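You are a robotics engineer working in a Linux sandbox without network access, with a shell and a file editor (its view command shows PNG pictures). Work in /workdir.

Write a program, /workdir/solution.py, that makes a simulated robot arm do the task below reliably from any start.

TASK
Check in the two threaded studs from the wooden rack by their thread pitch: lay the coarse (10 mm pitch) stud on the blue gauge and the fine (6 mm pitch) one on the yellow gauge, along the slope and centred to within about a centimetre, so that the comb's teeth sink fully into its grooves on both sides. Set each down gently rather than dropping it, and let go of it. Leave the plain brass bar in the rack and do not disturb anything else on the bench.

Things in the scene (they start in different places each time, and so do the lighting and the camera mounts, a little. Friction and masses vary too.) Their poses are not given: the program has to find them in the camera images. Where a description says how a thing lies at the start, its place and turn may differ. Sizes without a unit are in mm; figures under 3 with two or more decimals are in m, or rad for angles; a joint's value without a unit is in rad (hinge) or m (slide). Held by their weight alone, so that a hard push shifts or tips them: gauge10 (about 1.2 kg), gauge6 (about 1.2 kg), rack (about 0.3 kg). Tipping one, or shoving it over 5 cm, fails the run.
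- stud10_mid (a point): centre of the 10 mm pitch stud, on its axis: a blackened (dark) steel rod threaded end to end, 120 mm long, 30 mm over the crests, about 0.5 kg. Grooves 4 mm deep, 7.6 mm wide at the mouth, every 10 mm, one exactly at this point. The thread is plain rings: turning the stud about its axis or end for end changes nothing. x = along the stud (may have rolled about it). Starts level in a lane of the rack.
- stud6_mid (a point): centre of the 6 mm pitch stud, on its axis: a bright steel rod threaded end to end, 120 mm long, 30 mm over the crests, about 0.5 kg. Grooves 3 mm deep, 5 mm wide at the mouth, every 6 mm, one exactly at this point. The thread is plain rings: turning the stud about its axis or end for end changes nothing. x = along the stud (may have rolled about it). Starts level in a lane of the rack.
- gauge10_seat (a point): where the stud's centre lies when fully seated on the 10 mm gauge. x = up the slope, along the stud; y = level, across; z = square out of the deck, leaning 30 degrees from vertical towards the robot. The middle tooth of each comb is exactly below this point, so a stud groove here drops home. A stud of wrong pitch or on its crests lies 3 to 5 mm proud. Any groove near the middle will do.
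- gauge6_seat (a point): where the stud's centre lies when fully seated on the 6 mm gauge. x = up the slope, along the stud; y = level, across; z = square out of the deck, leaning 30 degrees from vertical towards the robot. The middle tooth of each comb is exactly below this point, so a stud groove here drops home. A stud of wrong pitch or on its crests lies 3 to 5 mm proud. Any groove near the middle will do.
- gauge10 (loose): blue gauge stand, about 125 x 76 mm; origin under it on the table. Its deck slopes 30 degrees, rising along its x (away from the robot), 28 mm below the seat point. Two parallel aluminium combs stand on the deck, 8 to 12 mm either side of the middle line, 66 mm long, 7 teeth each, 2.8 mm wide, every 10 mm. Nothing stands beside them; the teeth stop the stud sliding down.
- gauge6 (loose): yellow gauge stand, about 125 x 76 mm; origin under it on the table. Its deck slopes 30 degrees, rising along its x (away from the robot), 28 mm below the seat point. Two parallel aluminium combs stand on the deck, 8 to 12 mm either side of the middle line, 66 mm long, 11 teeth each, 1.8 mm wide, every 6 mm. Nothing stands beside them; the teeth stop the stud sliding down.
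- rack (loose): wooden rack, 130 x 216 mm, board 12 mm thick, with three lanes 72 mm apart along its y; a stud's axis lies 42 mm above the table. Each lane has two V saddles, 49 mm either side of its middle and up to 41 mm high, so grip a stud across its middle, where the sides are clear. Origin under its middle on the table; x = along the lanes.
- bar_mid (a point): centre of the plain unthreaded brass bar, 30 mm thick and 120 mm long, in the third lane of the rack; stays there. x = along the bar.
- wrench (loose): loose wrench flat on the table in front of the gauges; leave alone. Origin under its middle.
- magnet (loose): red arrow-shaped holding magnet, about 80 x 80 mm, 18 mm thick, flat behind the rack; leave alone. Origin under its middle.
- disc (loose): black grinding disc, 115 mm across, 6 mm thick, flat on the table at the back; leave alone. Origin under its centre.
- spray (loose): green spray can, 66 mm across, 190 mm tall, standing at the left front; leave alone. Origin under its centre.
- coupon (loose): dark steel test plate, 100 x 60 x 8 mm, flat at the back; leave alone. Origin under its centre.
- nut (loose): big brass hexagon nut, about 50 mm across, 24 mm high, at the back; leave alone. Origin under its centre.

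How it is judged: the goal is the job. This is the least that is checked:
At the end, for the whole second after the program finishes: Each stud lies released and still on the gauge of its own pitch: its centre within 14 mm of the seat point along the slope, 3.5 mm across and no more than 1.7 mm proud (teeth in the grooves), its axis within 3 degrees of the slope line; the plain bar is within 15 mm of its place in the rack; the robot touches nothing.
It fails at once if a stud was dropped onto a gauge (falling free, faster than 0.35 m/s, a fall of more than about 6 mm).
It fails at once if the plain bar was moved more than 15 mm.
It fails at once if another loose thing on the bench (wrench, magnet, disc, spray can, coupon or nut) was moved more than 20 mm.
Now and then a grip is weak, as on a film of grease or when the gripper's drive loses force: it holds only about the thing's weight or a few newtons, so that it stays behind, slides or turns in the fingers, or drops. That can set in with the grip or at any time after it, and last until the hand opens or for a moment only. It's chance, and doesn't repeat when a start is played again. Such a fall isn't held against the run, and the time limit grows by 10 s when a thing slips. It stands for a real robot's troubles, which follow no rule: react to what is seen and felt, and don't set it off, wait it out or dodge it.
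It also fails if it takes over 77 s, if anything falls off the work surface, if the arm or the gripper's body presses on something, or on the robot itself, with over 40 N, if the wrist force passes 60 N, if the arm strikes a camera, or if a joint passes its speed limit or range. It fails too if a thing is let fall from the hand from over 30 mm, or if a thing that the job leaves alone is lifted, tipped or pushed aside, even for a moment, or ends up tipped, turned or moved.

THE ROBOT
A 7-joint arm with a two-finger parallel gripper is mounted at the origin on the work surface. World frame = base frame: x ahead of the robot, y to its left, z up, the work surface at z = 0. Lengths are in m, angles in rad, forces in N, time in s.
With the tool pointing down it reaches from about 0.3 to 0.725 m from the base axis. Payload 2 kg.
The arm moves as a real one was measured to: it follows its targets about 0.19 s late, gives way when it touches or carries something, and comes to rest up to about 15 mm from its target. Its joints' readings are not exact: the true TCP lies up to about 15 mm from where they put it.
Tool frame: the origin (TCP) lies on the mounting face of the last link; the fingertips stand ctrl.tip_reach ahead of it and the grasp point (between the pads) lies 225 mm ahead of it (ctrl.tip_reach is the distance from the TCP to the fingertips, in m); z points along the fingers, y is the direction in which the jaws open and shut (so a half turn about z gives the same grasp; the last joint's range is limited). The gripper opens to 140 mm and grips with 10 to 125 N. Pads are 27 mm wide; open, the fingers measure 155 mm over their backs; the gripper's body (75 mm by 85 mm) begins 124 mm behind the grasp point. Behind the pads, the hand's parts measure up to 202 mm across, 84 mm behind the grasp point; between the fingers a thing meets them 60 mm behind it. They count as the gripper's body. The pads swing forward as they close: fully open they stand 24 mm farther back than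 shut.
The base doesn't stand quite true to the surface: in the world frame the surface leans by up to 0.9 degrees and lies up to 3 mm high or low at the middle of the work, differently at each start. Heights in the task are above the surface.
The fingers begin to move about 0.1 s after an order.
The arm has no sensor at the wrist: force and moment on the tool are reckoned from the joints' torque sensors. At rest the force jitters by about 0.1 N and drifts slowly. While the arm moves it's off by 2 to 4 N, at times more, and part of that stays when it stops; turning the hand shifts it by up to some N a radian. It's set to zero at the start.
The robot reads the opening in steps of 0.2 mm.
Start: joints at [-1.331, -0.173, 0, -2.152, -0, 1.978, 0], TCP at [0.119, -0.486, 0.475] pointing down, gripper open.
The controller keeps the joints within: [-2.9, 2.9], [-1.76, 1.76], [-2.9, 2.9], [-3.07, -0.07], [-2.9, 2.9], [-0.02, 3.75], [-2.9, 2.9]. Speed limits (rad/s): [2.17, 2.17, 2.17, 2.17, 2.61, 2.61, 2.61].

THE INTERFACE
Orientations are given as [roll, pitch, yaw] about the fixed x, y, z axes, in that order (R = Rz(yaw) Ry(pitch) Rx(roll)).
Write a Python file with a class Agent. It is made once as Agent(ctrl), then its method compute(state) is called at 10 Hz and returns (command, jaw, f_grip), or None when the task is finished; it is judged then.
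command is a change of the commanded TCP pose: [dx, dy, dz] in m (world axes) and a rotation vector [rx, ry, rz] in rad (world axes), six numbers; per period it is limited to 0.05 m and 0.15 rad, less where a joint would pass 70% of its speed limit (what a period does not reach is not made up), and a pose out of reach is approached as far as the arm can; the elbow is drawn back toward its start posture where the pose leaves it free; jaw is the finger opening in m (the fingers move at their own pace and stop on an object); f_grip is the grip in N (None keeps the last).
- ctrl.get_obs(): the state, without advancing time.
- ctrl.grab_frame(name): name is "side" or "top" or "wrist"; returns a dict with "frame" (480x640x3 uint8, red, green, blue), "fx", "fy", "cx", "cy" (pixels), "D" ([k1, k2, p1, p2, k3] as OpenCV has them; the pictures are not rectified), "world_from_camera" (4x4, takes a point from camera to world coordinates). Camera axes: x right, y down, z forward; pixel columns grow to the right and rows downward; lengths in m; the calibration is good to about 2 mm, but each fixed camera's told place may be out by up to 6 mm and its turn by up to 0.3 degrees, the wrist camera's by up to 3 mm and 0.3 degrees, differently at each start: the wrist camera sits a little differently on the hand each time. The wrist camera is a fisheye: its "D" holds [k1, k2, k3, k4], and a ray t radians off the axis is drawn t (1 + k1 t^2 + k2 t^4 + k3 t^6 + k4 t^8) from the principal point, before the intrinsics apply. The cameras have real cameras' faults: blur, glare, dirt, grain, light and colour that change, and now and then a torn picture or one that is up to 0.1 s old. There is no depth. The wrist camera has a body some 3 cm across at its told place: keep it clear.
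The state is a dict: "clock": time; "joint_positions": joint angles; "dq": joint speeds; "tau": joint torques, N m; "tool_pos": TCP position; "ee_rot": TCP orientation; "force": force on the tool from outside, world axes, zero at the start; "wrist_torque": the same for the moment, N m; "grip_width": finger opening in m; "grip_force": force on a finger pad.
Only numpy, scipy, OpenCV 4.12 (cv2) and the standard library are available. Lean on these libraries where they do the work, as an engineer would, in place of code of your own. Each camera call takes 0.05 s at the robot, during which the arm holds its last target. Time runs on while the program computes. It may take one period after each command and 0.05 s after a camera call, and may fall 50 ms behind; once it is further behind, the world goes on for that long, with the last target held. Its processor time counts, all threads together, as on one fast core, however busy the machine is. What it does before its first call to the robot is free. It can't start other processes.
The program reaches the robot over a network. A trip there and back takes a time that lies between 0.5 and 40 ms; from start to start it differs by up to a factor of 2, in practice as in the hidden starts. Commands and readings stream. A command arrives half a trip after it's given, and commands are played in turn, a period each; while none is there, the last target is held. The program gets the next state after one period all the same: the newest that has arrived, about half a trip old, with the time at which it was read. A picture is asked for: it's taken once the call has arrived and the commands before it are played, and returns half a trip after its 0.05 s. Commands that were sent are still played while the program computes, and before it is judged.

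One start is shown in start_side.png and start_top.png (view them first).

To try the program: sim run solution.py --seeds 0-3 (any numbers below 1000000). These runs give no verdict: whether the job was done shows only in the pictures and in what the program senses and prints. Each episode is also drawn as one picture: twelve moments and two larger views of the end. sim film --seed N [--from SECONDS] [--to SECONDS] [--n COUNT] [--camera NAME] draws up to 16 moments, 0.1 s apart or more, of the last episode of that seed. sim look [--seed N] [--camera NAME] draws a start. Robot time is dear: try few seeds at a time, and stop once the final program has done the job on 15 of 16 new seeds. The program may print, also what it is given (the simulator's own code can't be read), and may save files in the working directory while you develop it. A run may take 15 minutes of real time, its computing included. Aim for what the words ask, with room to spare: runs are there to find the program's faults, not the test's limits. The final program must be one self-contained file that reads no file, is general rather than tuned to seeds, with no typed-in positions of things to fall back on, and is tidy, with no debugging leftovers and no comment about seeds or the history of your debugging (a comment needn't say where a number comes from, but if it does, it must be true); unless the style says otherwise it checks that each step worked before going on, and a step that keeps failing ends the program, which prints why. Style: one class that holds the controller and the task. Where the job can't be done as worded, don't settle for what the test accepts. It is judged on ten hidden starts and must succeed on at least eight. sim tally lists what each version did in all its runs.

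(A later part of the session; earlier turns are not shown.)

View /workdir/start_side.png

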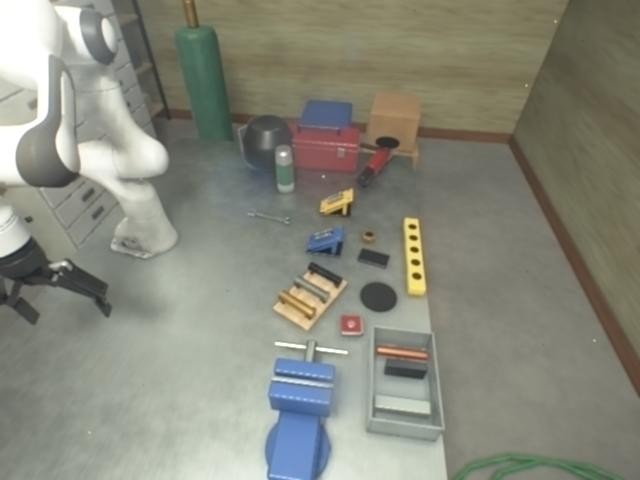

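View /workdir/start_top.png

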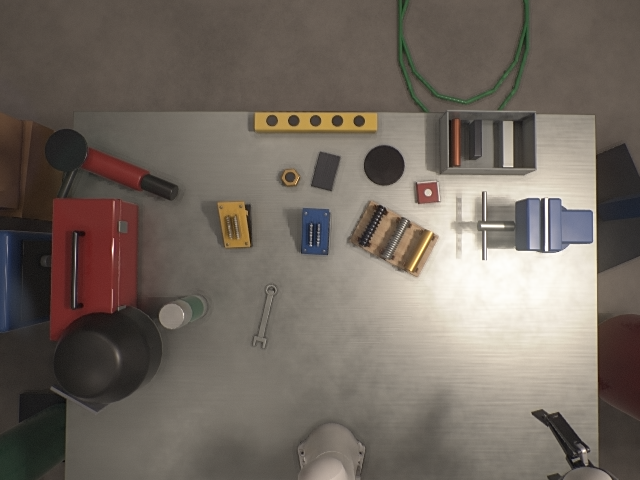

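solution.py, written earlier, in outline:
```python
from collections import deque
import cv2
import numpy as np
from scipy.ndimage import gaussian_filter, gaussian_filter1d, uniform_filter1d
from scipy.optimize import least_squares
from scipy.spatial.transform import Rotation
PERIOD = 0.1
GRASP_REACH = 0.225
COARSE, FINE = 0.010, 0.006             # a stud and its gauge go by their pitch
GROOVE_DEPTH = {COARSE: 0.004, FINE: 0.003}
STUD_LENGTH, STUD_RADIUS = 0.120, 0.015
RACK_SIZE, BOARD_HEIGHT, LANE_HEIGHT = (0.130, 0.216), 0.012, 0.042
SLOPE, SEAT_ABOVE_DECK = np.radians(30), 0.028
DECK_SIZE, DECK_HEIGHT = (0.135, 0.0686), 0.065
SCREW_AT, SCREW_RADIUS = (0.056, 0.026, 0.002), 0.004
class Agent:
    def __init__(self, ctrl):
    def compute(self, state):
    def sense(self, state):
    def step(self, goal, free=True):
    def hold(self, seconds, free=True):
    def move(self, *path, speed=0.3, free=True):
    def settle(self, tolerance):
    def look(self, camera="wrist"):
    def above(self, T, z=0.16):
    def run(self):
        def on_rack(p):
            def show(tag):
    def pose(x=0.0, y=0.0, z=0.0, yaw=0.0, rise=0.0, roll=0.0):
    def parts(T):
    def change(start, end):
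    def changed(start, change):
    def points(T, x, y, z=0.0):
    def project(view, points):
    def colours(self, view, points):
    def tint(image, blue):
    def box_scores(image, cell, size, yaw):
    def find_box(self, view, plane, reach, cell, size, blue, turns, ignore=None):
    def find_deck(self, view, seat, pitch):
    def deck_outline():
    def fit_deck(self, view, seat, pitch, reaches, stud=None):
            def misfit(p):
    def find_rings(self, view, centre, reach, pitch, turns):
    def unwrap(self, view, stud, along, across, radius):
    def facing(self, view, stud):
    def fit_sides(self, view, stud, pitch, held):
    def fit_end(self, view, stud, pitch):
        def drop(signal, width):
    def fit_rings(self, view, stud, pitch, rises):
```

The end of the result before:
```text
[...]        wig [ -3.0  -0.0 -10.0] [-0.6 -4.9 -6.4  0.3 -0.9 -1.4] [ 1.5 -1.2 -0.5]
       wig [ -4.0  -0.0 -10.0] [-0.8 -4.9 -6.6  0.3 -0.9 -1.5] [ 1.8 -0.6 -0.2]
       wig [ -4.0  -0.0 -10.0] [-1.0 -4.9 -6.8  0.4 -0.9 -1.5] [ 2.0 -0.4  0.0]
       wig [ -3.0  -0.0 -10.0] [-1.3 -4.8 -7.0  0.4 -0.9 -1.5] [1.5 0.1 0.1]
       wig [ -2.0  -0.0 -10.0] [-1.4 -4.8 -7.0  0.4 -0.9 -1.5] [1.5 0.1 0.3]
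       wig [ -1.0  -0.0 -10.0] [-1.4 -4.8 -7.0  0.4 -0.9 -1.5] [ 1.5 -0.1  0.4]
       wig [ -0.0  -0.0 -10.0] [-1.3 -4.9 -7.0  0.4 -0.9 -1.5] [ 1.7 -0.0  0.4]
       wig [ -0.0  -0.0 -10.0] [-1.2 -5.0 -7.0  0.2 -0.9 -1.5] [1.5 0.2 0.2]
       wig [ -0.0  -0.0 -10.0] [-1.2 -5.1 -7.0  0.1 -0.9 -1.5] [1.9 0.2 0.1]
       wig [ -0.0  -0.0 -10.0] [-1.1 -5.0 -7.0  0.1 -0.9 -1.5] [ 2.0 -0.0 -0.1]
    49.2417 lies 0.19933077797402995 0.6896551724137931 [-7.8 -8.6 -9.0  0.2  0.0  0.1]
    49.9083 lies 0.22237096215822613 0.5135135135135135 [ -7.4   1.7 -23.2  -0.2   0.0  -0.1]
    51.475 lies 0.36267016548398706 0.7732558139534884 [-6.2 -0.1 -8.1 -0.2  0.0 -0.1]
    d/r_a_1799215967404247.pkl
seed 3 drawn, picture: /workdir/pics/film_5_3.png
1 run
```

```bash
cd /workdir; cat > sheet.py <<'E'
# sheet.py file [from to]: wrist crops with the logged fits
from solution import *
import pickle,sys
A=Agent.__new__(Agent)
def draw(v,studs=(),seats=(),txt='',S=2.5,x0=215,y0=185,w=155,h=220):
    im=cv2.resize(v['frame'][y0:y0+h,x0:x0+w,::-1],None,fx=S,fy=S,interpolation=cv2.INTER_CUBIC);im=(255*(im/255)**.75).astype(np.uint8)
    def dots(P,c):
        for u in (A.project(v,P).reshape(-1,2)-[x0,y0]+.5)*S-.5: cv2.circle(im,tuple(int(k) for k in u.round()),0,c,-1)
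    for s in studs:
        F=A.facing(v,s);dots(A.points(F,np.linspace(-.06,.06,90)[:,None],np.array([-.015,.015])),(0,0,255));dots(A.points(F,np.array([[-.06],[.06]]),np.linspace(-.02,.02,40)),(0,0,255))
    for s in seats: dots(A.points(s,*A.deck_outline()[0].T),(0,255,0))
    cv2.putText(im,txt,(3,16),0,.55,(0,255,255),1);return im
def save(I,n=5,name='m.png'):
    I=I+[I[0]*0]*(-len(I)%n);cv2.imwrite(name,np.vstack([np.hstack(I[k:k+n]) for k in range(0,len(I),n)]))
if __name__=='__main__':
    log,calls=pickle.load(open(sys.argv[1],'rb'));I=[];t0,t1=map(float,sys.argv[2:4] or (0,99))
    for n,t,h,j,a,k,v in calls:
        if n=='look' and len(v['D'])==4 and t0<=t<=t1:
            g=lambda m:[c[6][0] for c in calls if c[0]==m and c[4][0] is v]
            I.append(draw(v,g('fit_stud'),g('fit_deck'),'%.1f'%t))
    save(I)
E
python3 sheet.py d/r_a_*
```

View /workdir/m.png

View /workdir/pics/film_5_3.png

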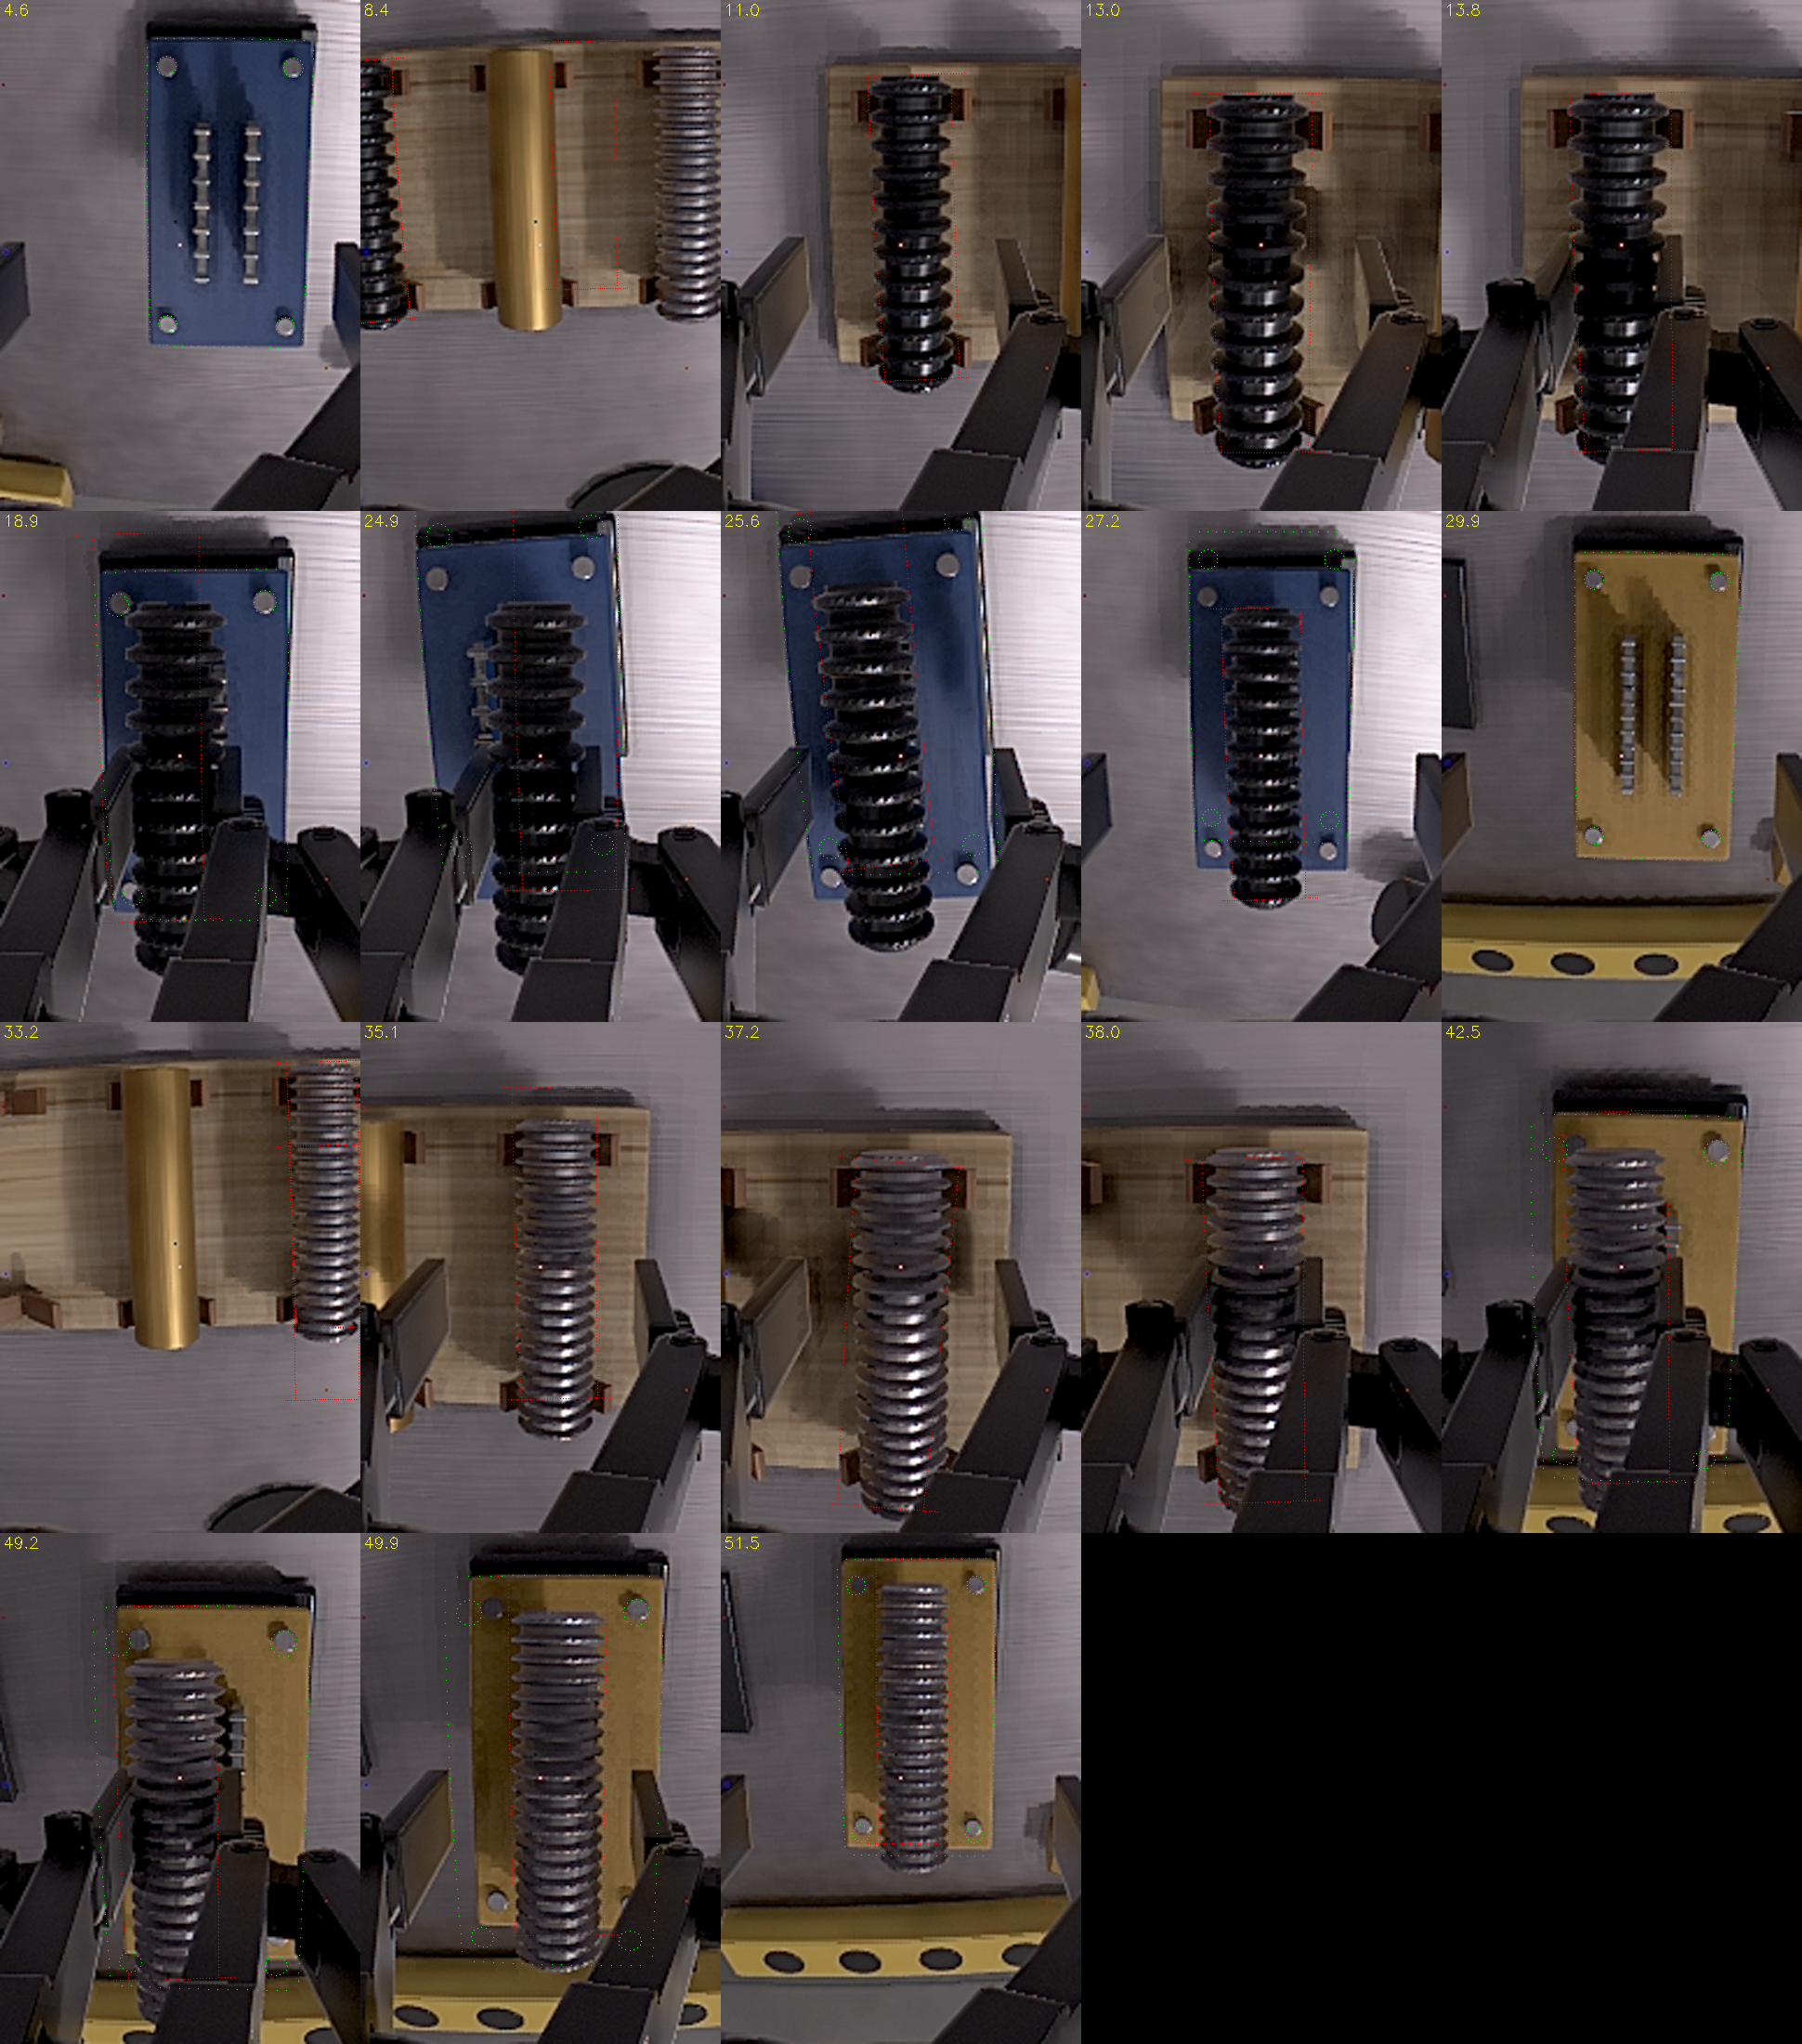

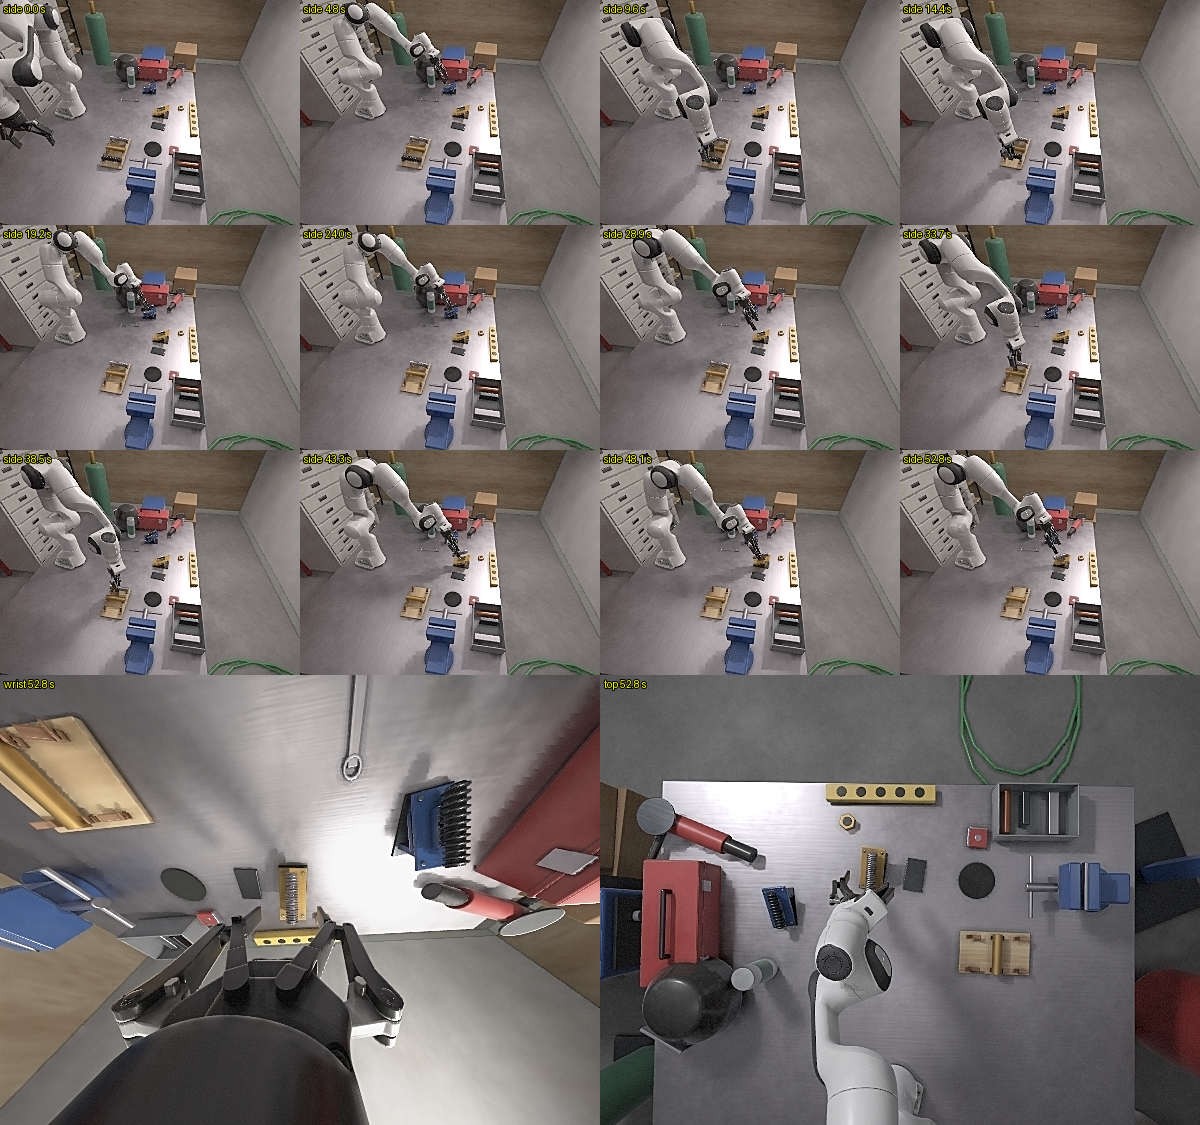

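```bash
cd /workdir; cat > t5.py <<'E'
from sheet import *
import glob
log,calls=pickle.load(open(glob.glob('d/r_a_*')[0],'rb'))
V=[c[6] for c in calls if c[0]=='look'][1:];I=[];J=[]
for k in (2,5,7,11,12,14,16):
    im=V[k]['frame'][195:405,245:340].astype(np.float32);L=np.log(im+12);c=abs(L[...,0]-L[...,2]);d=abs(im[...,0]*.5+im[...,1]*.5-im[...,2])
    up=lambda a:cv2.resize(a.clip(0,255).astype(np.uint8),None,fx=3,fy=3,interpolation=cv2.INTER_CUBIC)
    I.append(up(c/np.percentile(c,95)*255));J.append(up(d/np.percentile(d,95)*255))
save(I+J,7)
E
python3 t5.py
```

View /workdir/m.png

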